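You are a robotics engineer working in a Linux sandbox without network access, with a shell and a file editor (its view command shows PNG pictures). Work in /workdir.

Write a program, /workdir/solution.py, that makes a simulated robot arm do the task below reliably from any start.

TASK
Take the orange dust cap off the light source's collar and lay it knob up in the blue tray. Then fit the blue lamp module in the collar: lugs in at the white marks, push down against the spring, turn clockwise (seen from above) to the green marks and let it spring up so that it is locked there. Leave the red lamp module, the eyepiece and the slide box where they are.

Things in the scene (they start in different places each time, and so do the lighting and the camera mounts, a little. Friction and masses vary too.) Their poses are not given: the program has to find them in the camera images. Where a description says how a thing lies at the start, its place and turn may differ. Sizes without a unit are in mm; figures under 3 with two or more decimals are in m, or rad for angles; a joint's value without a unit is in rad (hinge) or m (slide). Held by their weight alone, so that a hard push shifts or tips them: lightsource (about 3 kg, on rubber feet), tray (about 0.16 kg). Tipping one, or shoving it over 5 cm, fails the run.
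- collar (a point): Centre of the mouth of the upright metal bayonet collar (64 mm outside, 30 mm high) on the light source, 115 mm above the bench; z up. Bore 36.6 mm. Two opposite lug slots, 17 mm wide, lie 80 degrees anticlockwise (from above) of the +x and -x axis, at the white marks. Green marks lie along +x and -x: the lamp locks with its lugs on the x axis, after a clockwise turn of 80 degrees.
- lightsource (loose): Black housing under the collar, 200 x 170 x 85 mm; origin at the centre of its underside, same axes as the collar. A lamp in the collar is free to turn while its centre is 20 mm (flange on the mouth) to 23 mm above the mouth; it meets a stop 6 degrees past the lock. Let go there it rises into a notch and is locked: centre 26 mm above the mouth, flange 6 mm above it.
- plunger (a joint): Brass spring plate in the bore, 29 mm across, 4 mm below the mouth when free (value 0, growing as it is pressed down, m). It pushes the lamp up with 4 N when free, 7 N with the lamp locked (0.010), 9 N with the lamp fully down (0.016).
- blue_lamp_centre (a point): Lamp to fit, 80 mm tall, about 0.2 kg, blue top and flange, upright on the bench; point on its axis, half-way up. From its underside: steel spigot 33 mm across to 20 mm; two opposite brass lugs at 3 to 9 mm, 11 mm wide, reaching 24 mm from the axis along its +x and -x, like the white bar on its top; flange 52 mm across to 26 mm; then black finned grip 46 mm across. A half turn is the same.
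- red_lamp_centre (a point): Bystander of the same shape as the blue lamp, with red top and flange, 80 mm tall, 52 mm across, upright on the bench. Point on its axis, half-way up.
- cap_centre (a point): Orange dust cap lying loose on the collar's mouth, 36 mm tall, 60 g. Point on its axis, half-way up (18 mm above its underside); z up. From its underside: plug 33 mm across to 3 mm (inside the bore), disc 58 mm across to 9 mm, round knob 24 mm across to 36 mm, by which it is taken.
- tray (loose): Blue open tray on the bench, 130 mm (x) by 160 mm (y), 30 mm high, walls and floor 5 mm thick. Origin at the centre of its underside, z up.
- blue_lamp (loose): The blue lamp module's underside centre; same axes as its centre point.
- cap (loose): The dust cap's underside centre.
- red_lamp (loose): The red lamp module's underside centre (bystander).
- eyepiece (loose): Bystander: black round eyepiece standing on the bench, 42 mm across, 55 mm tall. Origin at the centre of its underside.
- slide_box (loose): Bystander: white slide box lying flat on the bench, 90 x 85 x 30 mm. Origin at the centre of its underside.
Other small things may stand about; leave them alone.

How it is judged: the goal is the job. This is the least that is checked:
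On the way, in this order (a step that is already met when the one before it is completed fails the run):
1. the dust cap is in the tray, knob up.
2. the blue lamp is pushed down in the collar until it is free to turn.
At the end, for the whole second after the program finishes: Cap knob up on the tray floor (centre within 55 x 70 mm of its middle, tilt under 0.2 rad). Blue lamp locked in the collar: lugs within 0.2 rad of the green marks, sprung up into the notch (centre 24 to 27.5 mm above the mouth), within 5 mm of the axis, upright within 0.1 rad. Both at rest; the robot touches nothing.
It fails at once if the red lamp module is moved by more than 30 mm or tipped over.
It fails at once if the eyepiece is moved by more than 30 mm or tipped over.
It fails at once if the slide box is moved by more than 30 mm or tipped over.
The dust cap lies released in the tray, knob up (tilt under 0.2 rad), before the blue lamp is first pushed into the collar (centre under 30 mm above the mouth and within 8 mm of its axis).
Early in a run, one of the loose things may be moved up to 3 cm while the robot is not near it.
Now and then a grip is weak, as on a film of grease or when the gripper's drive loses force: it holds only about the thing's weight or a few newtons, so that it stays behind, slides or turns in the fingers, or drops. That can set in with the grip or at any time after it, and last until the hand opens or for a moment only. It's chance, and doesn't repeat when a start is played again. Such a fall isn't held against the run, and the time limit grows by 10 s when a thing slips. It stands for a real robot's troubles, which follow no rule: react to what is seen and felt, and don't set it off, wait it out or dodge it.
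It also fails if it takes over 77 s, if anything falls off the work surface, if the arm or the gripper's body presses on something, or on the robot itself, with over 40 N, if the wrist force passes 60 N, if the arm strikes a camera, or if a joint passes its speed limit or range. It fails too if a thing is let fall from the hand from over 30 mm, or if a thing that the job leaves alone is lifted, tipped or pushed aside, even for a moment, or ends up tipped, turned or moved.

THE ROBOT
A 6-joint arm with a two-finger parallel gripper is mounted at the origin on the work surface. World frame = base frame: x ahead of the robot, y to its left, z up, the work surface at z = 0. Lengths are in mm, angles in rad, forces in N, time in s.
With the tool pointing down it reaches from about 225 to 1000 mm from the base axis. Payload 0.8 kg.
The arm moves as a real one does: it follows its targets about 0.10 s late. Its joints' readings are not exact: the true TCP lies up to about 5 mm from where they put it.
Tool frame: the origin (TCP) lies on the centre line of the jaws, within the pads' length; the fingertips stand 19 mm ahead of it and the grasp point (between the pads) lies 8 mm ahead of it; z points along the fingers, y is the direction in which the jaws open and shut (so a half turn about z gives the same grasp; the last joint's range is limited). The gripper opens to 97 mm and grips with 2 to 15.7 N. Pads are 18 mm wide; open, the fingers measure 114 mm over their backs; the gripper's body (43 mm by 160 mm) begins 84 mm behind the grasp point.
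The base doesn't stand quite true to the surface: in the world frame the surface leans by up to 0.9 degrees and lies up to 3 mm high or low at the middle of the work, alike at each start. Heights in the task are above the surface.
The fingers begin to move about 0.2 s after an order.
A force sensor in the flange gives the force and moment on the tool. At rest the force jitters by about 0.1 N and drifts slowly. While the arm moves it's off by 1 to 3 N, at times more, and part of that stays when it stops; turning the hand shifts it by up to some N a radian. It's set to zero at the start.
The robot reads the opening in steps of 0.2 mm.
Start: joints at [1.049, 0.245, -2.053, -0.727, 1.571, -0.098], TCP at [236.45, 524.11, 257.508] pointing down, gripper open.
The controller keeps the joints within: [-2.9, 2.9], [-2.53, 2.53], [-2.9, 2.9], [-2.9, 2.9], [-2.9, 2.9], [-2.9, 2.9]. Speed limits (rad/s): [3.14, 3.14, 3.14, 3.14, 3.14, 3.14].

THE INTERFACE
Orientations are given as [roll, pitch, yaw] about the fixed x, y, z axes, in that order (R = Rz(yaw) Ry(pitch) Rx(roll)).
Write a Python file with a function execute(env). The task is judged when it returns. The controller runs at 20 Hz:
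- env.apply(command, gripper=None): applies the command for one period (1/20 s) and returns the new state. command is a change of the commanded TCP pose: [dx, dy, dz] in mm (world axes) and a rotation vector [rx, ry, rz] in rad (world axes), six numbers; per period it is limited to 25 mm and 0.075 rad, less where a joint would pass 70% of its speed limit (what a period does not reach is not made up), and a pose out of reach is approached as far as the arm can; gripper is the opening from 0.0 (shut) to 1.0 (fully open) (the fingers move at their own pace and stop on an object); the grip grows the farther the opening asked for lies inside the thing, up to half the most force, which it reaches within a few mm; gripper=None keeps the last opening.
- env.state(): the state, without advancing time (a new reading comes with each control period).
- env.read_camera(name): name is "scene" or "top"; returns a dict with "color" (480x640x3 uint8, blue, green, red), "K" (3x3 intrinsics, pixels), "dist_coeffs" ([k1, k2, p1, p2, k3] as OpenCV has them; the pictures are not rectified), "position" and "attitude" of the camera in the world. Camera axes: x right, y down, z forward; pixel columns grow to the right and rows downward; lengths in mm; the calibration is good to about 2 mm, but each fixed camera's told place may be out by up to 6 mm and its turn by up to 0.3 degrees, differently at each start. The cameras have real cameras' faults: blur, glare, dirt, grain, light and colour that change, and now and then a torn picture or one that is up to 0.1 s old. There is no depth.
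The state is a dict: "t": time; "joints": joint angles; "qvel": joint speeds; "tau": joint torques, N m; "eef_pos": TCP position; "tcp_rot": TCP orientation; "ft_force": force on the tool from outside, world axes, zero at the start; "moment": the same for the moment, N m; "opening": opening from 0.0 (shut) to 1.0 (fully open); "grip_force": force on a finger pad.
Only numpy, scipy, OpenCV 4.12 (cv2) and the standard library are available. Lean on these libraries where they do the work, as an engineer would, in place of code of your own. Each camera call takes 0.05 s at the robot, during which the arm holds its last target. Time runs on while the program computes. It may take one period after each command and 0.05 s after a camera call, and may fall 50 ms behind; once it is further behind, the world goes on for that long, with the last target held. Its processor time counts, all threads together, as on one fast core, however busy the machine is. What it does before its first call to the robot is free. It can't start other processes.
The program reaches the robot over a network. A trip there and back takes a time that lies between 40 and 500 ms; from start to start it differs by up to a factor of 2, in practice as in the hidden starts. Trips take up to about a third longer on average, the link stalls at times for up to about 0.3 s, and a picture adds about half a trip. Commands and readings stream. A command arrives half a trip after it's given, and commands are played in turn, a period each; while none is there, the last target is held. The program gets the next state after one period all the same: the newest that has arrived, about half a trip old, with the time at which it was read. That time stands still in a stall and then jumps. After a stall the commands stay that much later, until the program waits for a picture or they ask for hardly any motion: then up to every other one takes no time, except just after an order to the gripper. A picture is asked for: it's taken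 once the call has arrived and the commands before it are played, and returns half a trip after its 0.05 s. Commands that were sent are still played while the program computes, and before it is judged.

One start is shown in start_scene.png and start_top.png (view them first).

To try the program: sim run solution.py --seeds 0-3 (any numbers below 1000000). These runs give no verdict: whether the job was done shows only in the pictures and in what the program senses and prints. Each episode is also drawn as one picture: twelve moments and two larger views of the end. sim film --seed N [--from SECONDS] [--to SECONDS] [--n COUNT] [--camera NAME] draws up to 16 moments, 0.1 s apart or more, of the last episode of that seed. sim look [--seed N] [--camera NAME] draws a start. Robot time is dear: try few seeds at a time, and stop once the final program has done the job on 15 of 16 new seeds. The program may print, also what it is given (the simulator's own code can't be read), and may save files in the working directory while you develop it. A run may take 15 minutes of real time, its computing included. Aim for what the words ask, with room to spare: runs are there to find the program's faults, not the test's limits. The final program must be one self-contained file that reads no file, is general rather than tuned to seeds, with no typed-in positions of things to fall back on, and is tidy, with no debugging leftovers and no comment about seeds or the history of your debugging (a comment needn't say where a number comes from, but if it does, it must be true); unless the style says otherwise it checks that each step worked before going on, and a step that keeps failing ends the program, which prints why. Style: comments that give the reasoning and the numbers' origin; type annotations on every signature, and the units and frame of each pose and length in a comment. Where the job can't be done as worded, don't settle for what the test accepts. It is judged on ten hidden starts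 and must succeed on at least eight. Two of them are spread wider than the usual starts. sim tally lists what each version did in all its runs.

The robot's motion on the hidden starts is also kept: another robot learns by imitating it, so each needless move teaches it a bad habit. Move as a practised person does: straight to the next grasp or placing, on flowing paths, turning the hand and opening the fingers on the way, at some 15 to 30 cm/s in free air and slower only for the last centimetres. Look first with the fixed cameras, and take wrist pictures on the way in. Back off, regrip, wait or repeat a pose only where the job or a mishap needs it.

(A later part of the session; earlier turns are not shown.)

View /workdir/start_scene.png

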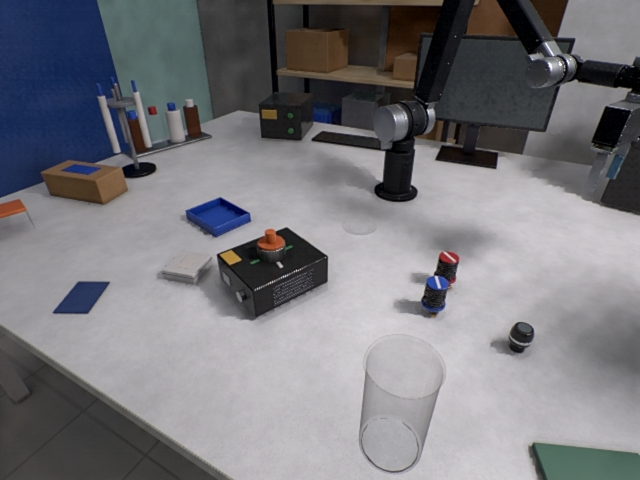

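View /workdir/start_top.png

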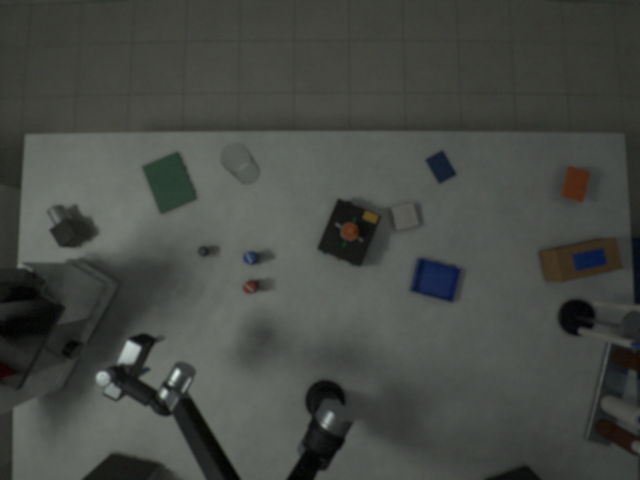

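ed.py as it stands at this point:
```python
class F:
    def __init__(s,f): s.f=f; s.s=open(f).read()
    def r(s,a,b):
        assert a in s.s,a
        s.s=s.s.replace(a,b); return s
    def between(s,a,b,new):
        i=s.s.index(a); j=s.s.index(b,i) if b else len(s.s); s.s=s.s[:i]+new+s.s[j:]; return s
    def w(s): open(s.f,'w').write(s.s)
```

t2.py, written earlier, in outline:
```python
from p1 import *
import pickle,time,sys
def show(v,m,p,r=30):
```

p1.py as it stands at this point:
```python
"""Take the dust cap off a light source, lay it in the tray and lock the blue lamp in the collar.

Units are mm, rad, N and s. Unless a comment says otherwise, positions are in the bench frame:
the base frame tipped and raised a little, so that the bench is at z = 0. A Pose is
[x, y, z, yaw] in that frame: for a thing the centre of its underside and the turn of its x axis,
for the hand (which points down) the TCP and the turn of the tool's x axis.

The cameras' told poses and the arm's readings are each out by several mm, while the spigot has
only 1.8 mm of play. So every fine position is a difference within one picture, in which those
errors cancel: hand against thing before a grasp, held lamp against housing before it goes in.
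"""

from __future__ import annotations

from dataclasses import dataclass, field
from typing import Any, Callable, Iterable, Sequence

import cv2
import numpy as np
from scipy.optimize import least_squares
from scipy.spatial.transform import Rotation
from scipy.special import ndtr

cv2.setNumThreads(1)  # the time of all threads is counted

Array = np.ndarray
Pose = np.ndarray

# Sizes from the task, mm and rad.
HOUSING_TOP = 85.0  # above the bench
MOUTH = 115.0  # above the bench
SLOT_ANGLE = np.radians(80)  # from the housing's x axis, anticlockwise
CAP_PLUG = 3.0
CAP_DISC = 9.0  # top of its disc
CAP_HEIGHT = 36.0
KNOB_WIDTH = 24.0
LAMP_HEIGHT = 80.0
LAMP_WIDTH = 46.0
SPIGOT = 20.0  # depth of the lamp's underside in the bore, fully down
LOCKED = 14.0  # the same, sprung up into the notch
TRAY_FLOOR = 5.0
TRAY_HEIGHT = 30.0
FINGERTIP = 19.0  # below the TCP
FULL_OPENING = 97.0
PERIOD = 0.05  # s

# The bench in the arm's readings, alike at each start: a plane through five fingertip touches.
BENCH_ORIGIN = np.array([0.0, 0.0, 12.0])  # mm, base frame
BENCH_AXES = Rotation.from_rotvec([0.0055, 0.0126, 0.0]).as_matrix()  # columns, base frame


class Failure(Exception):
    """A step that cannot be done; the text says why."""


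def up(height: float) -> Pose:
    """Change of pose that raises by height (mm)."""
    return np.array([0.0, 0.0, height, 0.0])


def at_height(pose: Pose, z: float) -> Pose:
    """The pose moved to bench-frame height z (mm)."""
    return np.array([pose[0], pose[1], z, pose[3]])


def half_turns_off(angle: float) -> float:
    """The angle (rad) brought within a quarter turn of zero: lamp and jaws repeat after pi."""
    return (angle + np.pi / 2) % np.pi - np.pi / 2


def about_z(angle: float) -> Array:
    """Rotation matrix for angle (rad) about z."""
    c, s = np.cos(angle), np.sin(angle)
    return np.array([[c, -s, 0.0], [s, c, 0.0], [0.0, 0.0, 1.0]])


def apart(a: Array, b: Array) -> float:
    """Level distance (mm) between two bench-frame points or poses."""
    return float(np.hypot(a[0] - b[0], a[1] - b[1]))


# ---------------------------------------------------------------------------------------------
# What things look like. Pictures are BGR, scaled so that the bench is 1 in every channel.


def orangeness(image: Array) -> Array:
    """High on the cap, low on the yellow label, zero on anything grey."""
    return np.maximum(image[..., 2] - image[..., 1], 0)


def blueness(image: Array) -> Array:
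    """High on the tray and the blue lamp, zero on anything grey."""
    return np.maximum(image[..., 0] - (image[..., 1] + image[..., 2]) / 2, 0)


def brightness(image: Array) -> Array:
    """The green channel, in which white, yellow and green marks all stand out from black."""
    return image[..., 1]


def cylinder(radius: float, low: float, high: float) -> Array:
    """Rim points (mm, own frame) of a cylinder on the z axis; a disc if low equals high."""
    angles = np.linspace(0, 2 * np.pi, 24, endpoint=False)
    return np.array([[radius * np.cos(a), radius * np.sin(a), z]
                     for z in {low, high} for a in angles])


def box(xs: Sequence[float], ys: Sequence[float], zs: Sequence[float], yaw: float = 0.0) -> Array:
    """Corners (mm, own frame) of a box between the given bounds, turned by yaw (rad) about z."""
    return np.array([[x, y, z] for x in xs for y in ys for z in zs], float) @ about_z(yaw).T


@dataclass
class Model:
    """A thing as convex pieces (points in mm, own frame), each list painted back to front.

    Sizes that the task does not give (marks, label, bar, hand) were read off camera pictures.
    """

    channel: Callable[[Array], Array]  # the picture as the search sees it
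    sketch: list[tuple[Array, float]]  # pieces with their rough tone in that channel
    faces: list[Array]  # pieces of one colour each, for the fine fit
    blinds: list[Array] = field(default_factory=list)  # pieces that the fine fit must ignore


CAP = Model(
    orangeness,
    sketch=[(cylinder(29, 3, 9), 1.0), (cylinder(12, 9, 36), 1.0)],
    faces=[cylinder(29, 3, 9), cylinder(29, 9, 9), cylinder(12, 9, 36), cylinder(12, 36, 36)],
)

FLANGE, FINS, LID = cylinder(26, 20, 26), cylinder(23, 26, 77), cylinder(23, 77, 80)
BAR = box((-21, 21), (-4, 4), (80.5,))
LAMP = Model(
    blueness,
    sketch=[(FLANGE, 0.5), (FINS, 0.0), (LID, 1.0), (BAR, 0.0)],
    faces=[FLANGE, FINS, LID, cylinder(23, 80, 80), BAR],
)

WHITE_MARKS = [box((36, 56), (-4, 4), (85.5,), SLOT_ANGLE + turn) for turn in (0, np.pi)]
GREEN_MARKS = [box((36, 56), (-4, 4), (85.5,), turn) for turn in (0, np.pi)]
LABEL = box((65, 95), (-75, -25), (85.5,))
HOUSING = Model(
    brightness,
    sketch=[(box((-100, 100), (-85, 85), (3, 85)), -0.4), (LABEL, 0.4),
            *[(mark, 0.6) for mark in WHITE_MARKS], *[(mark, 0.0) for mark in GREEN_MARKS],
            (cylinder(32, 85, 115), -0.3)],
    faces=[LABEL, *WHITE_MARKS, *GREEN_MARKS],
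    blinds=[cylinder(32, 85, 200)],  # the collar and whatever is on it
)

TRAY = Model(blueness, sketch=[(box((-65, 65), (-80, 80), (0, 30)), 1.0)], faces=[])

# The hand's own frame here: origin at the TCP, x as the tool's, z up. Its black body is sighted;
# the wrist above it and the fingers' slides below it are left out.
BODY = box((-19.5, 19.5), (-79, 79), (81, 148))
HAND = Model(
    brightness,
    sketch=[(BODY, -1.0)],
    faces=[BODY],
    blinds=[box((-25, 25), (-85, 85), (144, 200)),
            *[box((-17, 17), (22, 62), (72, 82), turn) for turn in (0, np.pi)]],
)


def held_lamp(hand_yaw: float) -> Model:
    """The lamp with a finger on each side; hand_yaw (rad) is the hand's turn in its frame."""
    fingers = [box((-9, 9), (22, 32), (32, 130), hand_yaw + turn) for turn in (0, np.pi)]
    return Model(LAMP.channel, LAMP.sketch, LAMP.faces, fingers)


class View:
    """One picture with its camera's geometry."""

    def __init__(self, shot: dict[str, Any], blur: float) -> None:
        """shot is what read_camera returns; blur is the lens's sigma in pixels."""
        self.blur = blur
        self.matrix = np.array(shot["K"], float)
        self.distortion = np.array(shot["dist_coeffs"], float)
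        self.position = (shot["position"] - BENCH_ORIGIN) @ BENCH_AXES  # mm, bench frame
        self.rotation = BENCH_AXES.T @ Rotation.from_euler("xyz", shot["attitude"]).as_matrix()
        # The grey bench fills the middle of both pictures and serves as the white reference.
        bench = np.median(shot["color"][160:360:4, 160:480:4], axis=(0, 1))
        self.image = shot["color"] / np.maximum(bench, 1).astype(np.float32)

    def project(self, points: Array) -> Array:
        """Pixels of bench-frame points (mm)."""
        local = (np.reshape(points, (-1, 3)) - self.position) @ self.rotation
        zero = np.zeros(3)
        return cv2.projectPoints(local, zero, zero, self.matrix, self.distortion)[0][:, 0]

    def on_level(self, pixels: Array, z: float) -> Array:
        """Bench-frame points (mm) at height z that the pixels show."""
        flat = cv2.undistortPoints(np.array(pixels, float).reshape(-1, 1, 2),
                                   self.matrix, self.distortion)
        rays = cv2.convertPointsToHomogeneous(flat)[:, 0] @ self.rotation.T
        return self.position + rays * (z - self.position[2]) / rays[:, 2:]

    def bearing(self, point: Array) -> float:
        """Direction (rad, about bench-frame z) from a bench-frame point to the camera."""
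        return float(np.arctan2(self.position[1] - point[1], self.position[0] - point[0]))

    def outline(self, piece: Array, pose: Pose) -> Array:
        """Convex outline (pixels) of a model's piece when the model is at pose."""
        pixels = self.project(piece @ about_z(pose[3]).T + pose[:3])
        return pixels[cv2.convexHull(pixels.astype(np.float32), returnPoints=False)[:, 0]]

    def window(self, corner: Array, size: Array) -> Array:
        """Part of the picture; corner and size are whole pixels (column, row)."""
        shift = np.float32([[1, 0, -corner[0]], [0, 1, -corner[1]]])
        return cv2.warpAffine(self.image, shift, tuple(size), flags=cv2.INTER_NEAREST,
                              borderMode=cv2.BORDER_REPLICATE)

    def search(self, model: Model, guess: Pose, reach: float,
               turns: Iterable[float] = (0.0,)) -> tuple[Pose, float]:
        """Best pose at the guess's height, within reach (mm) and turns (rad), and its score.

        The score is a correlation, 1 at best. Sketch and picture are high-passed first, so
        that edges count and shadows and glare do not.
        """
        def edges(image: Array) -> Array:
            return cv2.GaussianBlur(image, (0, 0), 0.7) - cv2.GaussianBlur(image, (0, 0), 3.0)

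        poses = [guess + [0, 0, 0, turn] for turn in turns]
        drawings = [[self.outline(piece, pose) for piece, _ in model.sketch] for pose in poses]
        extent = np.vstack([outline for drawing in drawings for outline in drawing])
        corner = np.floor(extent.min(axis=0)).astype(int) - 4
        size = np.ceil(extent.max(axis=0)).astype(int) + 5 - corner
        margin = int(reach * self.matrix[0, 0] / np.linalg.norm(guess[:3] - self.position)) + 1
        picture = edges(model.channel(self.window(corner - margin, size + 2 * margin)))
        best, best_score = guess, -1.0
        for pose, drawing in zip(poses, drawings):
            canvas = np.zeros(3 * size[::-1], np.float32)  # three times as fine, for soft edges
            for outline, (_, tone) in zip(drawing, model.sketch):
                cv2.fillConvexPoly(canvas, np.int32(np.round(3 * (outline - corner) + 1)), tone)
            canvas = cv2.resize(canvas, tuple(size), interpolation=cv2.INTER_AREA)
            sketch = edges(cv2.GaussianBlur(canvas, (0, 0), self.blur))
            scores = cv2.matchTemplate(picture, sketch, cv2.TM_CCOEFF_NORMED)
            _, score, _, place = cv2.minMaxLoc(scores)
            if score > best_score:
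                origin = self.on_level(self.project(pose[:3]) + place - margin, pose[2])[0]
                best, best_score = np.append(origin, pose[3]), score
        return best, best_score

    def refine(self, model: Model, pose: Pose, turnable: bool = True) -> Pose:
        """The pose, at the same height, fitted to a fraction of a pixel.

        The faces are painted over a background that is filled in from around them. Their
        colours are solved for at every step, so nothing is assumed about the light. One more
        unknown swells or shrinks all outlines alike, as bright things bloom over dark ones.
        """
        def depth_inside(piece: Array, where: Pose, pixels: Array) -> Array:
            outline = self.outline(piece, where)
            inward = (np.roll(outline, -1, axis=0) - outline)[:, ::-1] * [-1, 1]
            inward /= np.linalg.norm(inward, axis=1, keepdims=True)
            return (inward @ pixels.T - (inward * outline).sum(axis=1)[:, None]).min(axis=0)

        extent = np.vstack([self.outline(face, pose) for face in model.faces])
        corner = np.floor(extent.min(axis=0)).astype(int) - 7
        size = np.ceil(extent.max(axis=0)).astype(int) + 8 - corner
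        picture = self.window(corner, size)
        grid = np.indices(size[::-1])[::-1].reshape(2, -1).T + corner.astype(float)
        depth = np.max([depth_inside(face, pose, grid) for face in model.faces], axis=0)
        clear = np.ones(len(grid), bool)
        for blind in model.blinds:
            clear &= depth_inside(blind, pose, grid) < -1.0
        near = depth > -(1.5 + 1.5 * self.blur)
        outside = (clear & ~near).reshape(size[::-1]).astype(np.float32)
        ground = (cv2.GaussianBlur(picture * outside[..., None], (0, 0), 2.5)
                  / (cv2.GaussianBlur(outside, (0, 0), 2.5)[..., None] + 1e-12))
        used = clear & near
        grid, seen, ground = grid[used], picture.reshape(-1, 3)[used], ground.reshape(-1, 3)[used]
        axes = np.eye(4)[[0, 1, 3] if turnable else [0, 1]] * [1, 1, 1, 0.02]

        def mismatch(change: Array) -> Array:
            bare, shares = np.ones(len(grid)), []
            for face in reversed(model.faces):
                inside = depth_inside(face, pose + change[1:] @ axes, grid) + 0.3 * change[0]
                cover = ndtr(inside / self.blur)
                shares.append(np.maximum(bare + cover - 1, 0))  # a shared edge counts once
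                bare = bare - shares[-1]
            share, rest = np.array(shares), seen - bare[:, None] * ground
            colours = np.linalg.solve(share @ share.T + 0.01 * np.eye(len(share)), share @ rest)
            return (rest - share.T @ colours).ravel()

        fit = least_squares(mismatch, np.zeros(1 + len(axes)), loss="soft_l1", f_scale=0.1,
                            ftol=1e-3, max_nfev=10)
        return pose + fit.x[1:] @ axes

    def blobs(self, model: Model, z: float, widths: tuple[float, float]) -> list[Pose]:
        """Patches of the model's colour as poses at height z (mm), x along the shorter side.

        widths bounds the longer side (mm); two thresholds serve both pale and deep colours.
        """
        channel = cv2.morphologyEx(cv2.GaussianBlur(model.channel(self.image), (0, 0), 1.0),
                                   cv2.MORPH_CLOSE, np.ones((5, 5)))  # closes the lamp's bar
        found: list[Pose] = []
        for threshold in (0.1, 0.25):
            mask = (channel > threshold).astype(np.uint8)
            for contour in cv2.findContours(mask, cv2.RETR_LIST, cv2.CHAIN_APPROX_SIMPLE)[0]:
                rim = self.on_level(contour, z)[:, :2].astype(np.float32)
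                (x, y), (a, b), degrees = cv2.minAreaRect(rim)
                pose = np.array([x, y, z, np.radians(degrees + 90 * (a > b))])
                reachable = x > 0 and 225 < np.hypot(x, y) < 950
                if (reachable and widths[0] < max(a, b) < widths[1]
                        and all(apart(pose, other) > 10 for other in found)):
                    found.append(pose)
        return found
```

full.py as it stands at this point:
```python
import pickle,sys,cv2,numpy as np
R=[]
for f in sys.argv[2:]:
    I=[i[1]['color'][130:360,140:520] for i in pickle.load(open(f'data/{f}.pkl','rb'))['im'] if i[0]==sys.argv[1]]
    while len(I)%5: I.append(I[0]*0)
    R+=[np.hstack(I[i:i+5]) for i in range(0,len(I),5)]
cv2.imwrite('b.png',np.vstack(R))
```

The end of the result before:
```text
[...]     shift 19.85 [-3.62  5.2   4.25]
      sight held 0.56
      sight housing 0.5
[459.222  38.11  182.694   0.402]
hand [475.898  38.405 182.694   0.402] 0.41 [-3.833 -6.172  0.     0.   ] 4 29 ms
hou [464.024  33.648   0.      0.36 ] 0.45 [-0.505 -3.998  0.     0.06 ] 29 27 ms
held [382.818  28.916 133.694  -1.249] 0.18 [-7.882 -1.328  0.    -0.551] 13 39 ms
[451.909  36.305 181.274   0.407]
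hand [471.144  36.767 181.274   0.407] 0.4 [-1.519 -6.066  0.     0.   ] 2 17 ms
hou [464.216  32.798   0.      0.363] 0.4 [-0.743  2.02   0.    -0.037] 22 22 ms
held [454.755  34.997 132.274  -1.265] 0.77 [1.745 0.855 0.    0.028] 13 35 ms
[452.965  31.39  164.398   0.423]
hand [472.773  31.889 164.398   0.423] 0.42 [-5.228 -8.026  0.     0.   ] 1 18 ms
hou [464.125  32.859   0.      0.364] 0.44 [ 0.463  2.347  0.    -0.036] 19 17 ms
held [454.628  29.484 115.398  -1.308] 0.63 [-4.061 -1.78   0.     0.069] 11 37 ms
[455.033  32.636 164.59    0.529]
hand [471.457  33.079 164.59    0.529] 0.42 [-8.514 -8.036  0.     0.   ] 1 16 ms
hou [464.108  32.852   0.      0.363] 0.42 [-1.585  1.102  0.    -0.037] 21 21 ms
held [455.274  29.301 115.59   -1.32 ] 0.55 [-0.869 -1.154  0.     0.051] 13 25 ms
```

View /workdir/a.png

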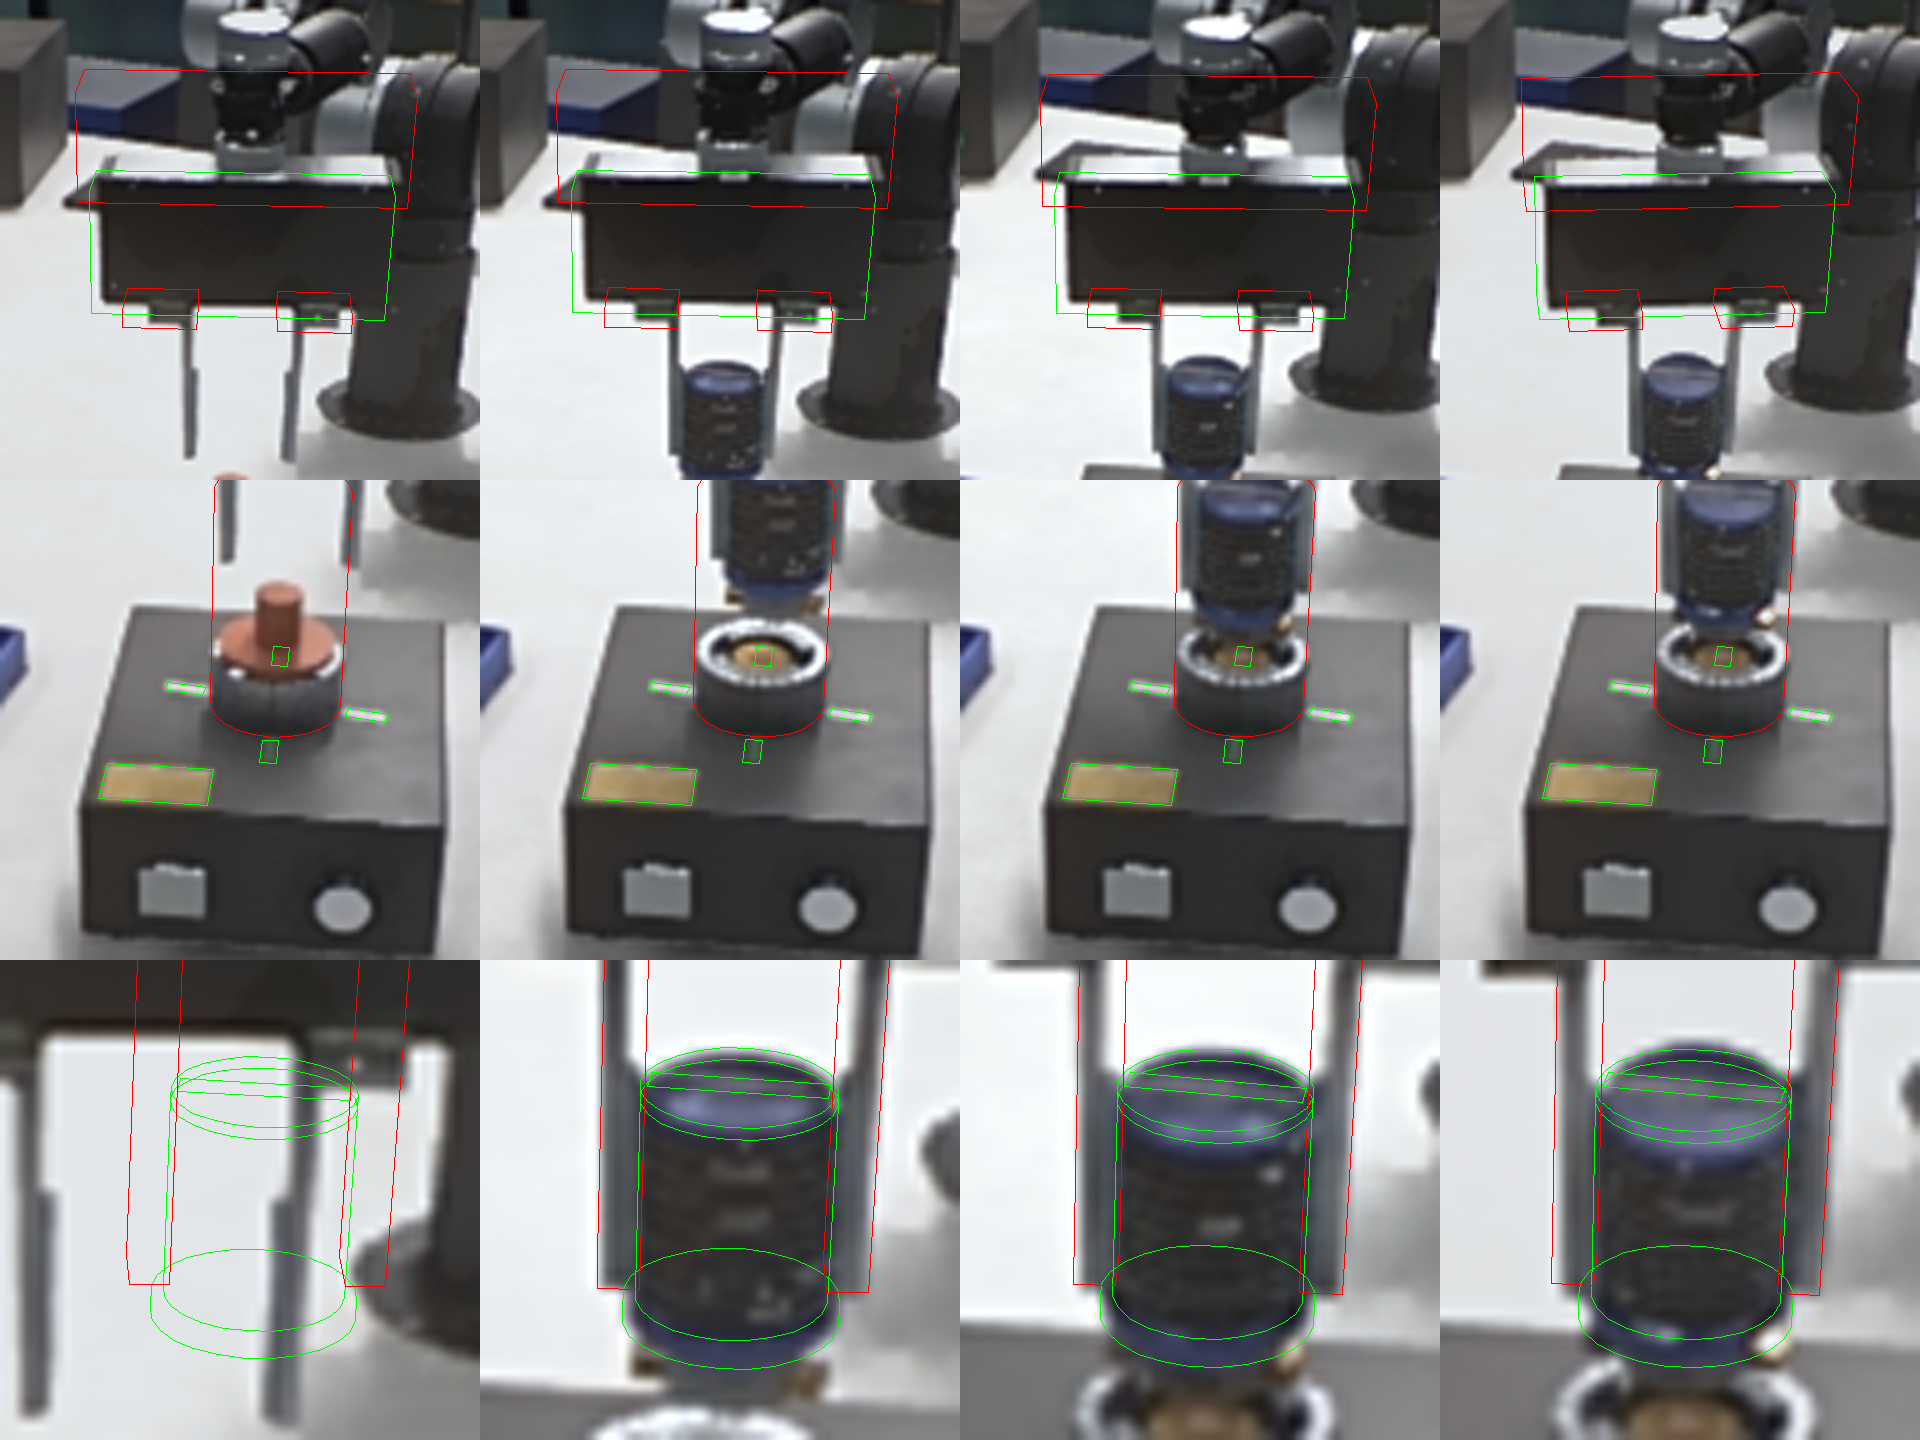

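```bash
cd /workdir; python3 - <<'E'
from ed import F
f=F('p1.py')
f.between("# The hand's own frame here","def held_lamp",'''
def hand_model(gap: float, loaded: bool) -> Model:
    """The hand with its jaws gap (mm) apart; own frame: origin at the TCP, x as the tool's, z up.

    Left out are the body's top, which may glare, the fingers' slides and, if loaded, the lamp.
    """
    def pair(xs: Sequence[float], ys: Sequence[float], zs: Sequence[float]) -> list[Array]:
        return [box(xs, np.add(ys, gap / 2), zs, turn) for turn in (0, np.pi)]

    body = box((-19.5, 19.5), (-79, 79), (81, 148))
    fingers, pads = pair((-9, 9), (2, 8), (-19, 72)), pair((-9, 9), (0, 8), (-19, 36))
    return Model(
        brightness,
        sketch=[*[(finger, -0.5) for finger in fingers + pads], (body, -1.0)],
        faces=[*pads, *fingers, body],
        blinds=[box((-25, 25), (-90, 90), (135, 200)), *pair((-15, 15), (0, 30), (70, 80)),
                *[cylinder(23, -60, 33)] * loaded],
    )


''')
f.r("pieces that the fine fit must ignore","pieces behind which nothing counts")
f.r("""            scores = cv2.match""","""            for blind in model.blinds:
                cv2.fillConvexPoly(sketch, np.int32(self.outline(blind, pose) - corner), 0.0)
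            scores = cv2.match""")
f.r("""                inside = depth_inside(face, pose + change[1:] @ axes, grid) + 0.3 * change[0]
                cover = ndtr(inside / self.blur)""","""                inside = depth_inside(face, pose + change[1:] @ axes, grid)
                cover = ndtr((inside + 0.4 * np.tanh(change[0])) / self.blur)""")
f.r("unknown swells or shrinks all outlines alike, as bright things bloom over dark ones.","unknown swells or shrinks all outlines by up to 0.4 pixels, as bright blooms over dark.")
f.w()
E
cat > t7.py <<'E'
from t2 import *
for f in sys.argv[1:]:
  d=pickle.load(open(f'data/{f}.pkl','rb'))
  for j,(n,c,s,k) in enumerate([i for i in d['im'] if i[0]=='scene'][1:4]):
    v=View(c,.5);g=np.append((s['eef_pos']-BENCH_ORIGIN)@BENCH_AXES,s['tcp_rot'][2]);M=hand_model(s['opening']*97,j==2)
    t=time.time();p,sc=v.search(M,g,20);q=v.refine(M,p,False);t=time.time()-t
    def sh(q,h):
        r=g[:3]+[0,0,h]-v.position;r/=np.linalg.norm(r);u=np.cross(r,[0,0,1]);u/=np.linalg.norm(u);return '%5.1f %5.1f |'%tuple((g-q)[:3]@np.c_[u,np.cross(u,r)])
    b=v.refine(Model(0,0,M.faces[4:],M.blinds+M.faces[:4]),q,False);fi=v.refine(Model(0,0,M.faces[:4],M.blinds+M.faces[4:]),q,False)
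    print(f,j,'%5.2f %.2f'%(g[3]-v.bearing(g),sc),sh(p,70),sh(q,70),'body',sh(b,81),'fing',sh(fi,0),'%.0fms'%(t*1e3))
    show(v,M,q,60)
ims=[cv2.resize(i,(320,320),interpolation=cv2.INTER_AREA) for i in ims]
cv2.imwrite('a.png',np.vstack([np.hstack(ims[i:i+6]) for i in range(0,len(ims),6)]))
E
OMP_NUM_THREADS=1 python3 t7.py a_0 b_2 b_3 b_4 c_1 c_11 c_24 c_28 c_30 c_35
```

View /workdir/a.png

```text
a_0 0 -0.00 0.64  -2.4  -3.7 |  -2.7  -3.5 | body  -2.4  -3.5 | fing  -3.8  -2.2 | 26ms
a_0 1 -1.15 0.58  -0.9  -5.6 |  -1.1  -5.8 | body  -1.1  -6.3 | fing  -1.1  -5.3 | 22ms
a_0 2  0.14 0.55  -2.4  -3.7 |  -3.0  -3.3 | body  -2.7  -3.5 | fing  -3.8   0.8 | 22ms
b_2 0 -0.01 0.67  -6.2   5.8 |  -5.5   7.8 | body  -5.0   7.8 | fing  -5.7   6.9 | 31ms
b_2 1 -0.45 0.52  -3.9   2.1 |  -2.9   2.7 | body  -3.0   2.7 | fing  -2.8   2.1 | 36ms
b_2 2  0.02 0.58  -6.2   5.8 |  -5.6   7.7 | body  -5.2   7.5 | fing  -5.8   6.8 | 35ms
b_3 0 -0.01 0.69  -2.0   3.9 |  -2.4   5.1 | body  -2.2   5.3 | fing  -2.8   4.1 | 25ms
b_3 1  1.60 0.53  -0.9   3.1 |  -1.3   2.0 | body  -1.5   2.2 | fing  -1.0   2.9 | 22ms
b_3 2 -0.07 0.60  -2.0   3.9 |  -2.1   5.1 | body  -2.0   5.1 | fing  -2.4   6.0 | 23ms
b_4 0  0.00 0.68  -4.0  -1.4 |  -2.8  -1.0 | body  -2.6  -1.0 | fing  -3.7   4.4 | 31ms
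b_4 1  1.89 0.40  -1.8  -2.0 |  -1.9  -2.6 | body  -2.6  -2.2 | fing  -1.8  -2.9 | 19ms
b_4 2  0.01 0.58  -4.0  -1.4 |  -3.2  -1.0 | body  -3.0  -1.3 | fing  -3.9   7.4 | 27ms
c_1 0  0.02 0.67  -0.8   6.3 |  -0.7   6.8 | body   0.5   7.0 | fing  -0.9   5.2 | 24ms
c_1 1 -0.59 0.69   0.3   5.2 |   0.6   5.2 | body   0.5   5.3 | fing   0.7   5.2 | 33ms
c_1 2 -0.03 0.57  -0.8   6.3 |  -1.1   7.2 | body  -0.1   7.0 | fing  -1.4   8.0 | 34ms
c_11 0  0.01 0.67   0.1   2.0 |   0.1   1.7 | body   0.7   2.2 | fing  -0.5   1.2 | 20ms
c_11 1  1.00 0.66   4.0  -0.8 |   3.8  -0.5 | body   3.5  -1.3 | fing   3.9   0.0 | 22ms
c_11 2 -0.02 0.61  -0.0   0.0 |   0.4   1.7 | body   0.6   1.8 | fing  -0.3   1.2 | 26ms
c_24 0  0.01 0.68  -6.2   3.7 |  -5.1   5.3 | body  -4.7   5.7 | fing  -5.3   4.1 | 30ms
c_24 1 -0.02 0.61  -4.3   2.3 |  -3.0   3.9 | body  -3.5   4.2 | fing  -2.8   3.3 | 30ms
c_24 2  0.01 0.57  -6.1   5.6 |  -5.5   5.9 | body  -5.0   5.9 | fing  -5.9   4.9 | 22ms
c_28 0  0.00 0.69  -7.9   4.4 |  -7.0   5.5 | body  -6.9   5.6 | fing  -7.1   4.0 | 33ms
c_28 1 -1.15 0.62  -7.4   1.7 |  -6.7   2.4 | body  -7.0   2.2 | fing  -6.3   2.7 | 24ms
c_28 2 -0.04 0.59  -7.9   4.4 |  -6.7   5.2 | body  -6.6   5.2 | fing  -6.8   5.5 | 28ms
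c_30 0 -0.00 0.75  -4.7   2.1 |  -5.4   3.8 | body  -4.8   4.3 | fing  -5.7   3.3 | 35ms
c_30 1  2.09 0.59  -4.1   2.0 |  -3.6   2.9 | body  -3.9   2.8 | fing  -3.1   2.7 | 24ms
c_30 2 -0.02 0.68  -4.7   2.1 |  -4.8   3.9 | body  -4.7   4.0 | fing  -5.1   6.5 | 30ms
c_35 0  0.01 0.55   2.3   0.1 |   2.4   0.7 | body   2.8   1.0 | fing   2.2   1.1 | 21ms
c_35 1 -0.29 0.47   3.7   0.4 |   2.9   0.2 | body   2.9   0.4 | fing   2.2  -1.4 | 29ms
c_35 2  0.01 0.47   2.4   0.1 |   2.4   0.4 | body   2.9   0.9 | fing   2.4   4.2 | 18ms
```

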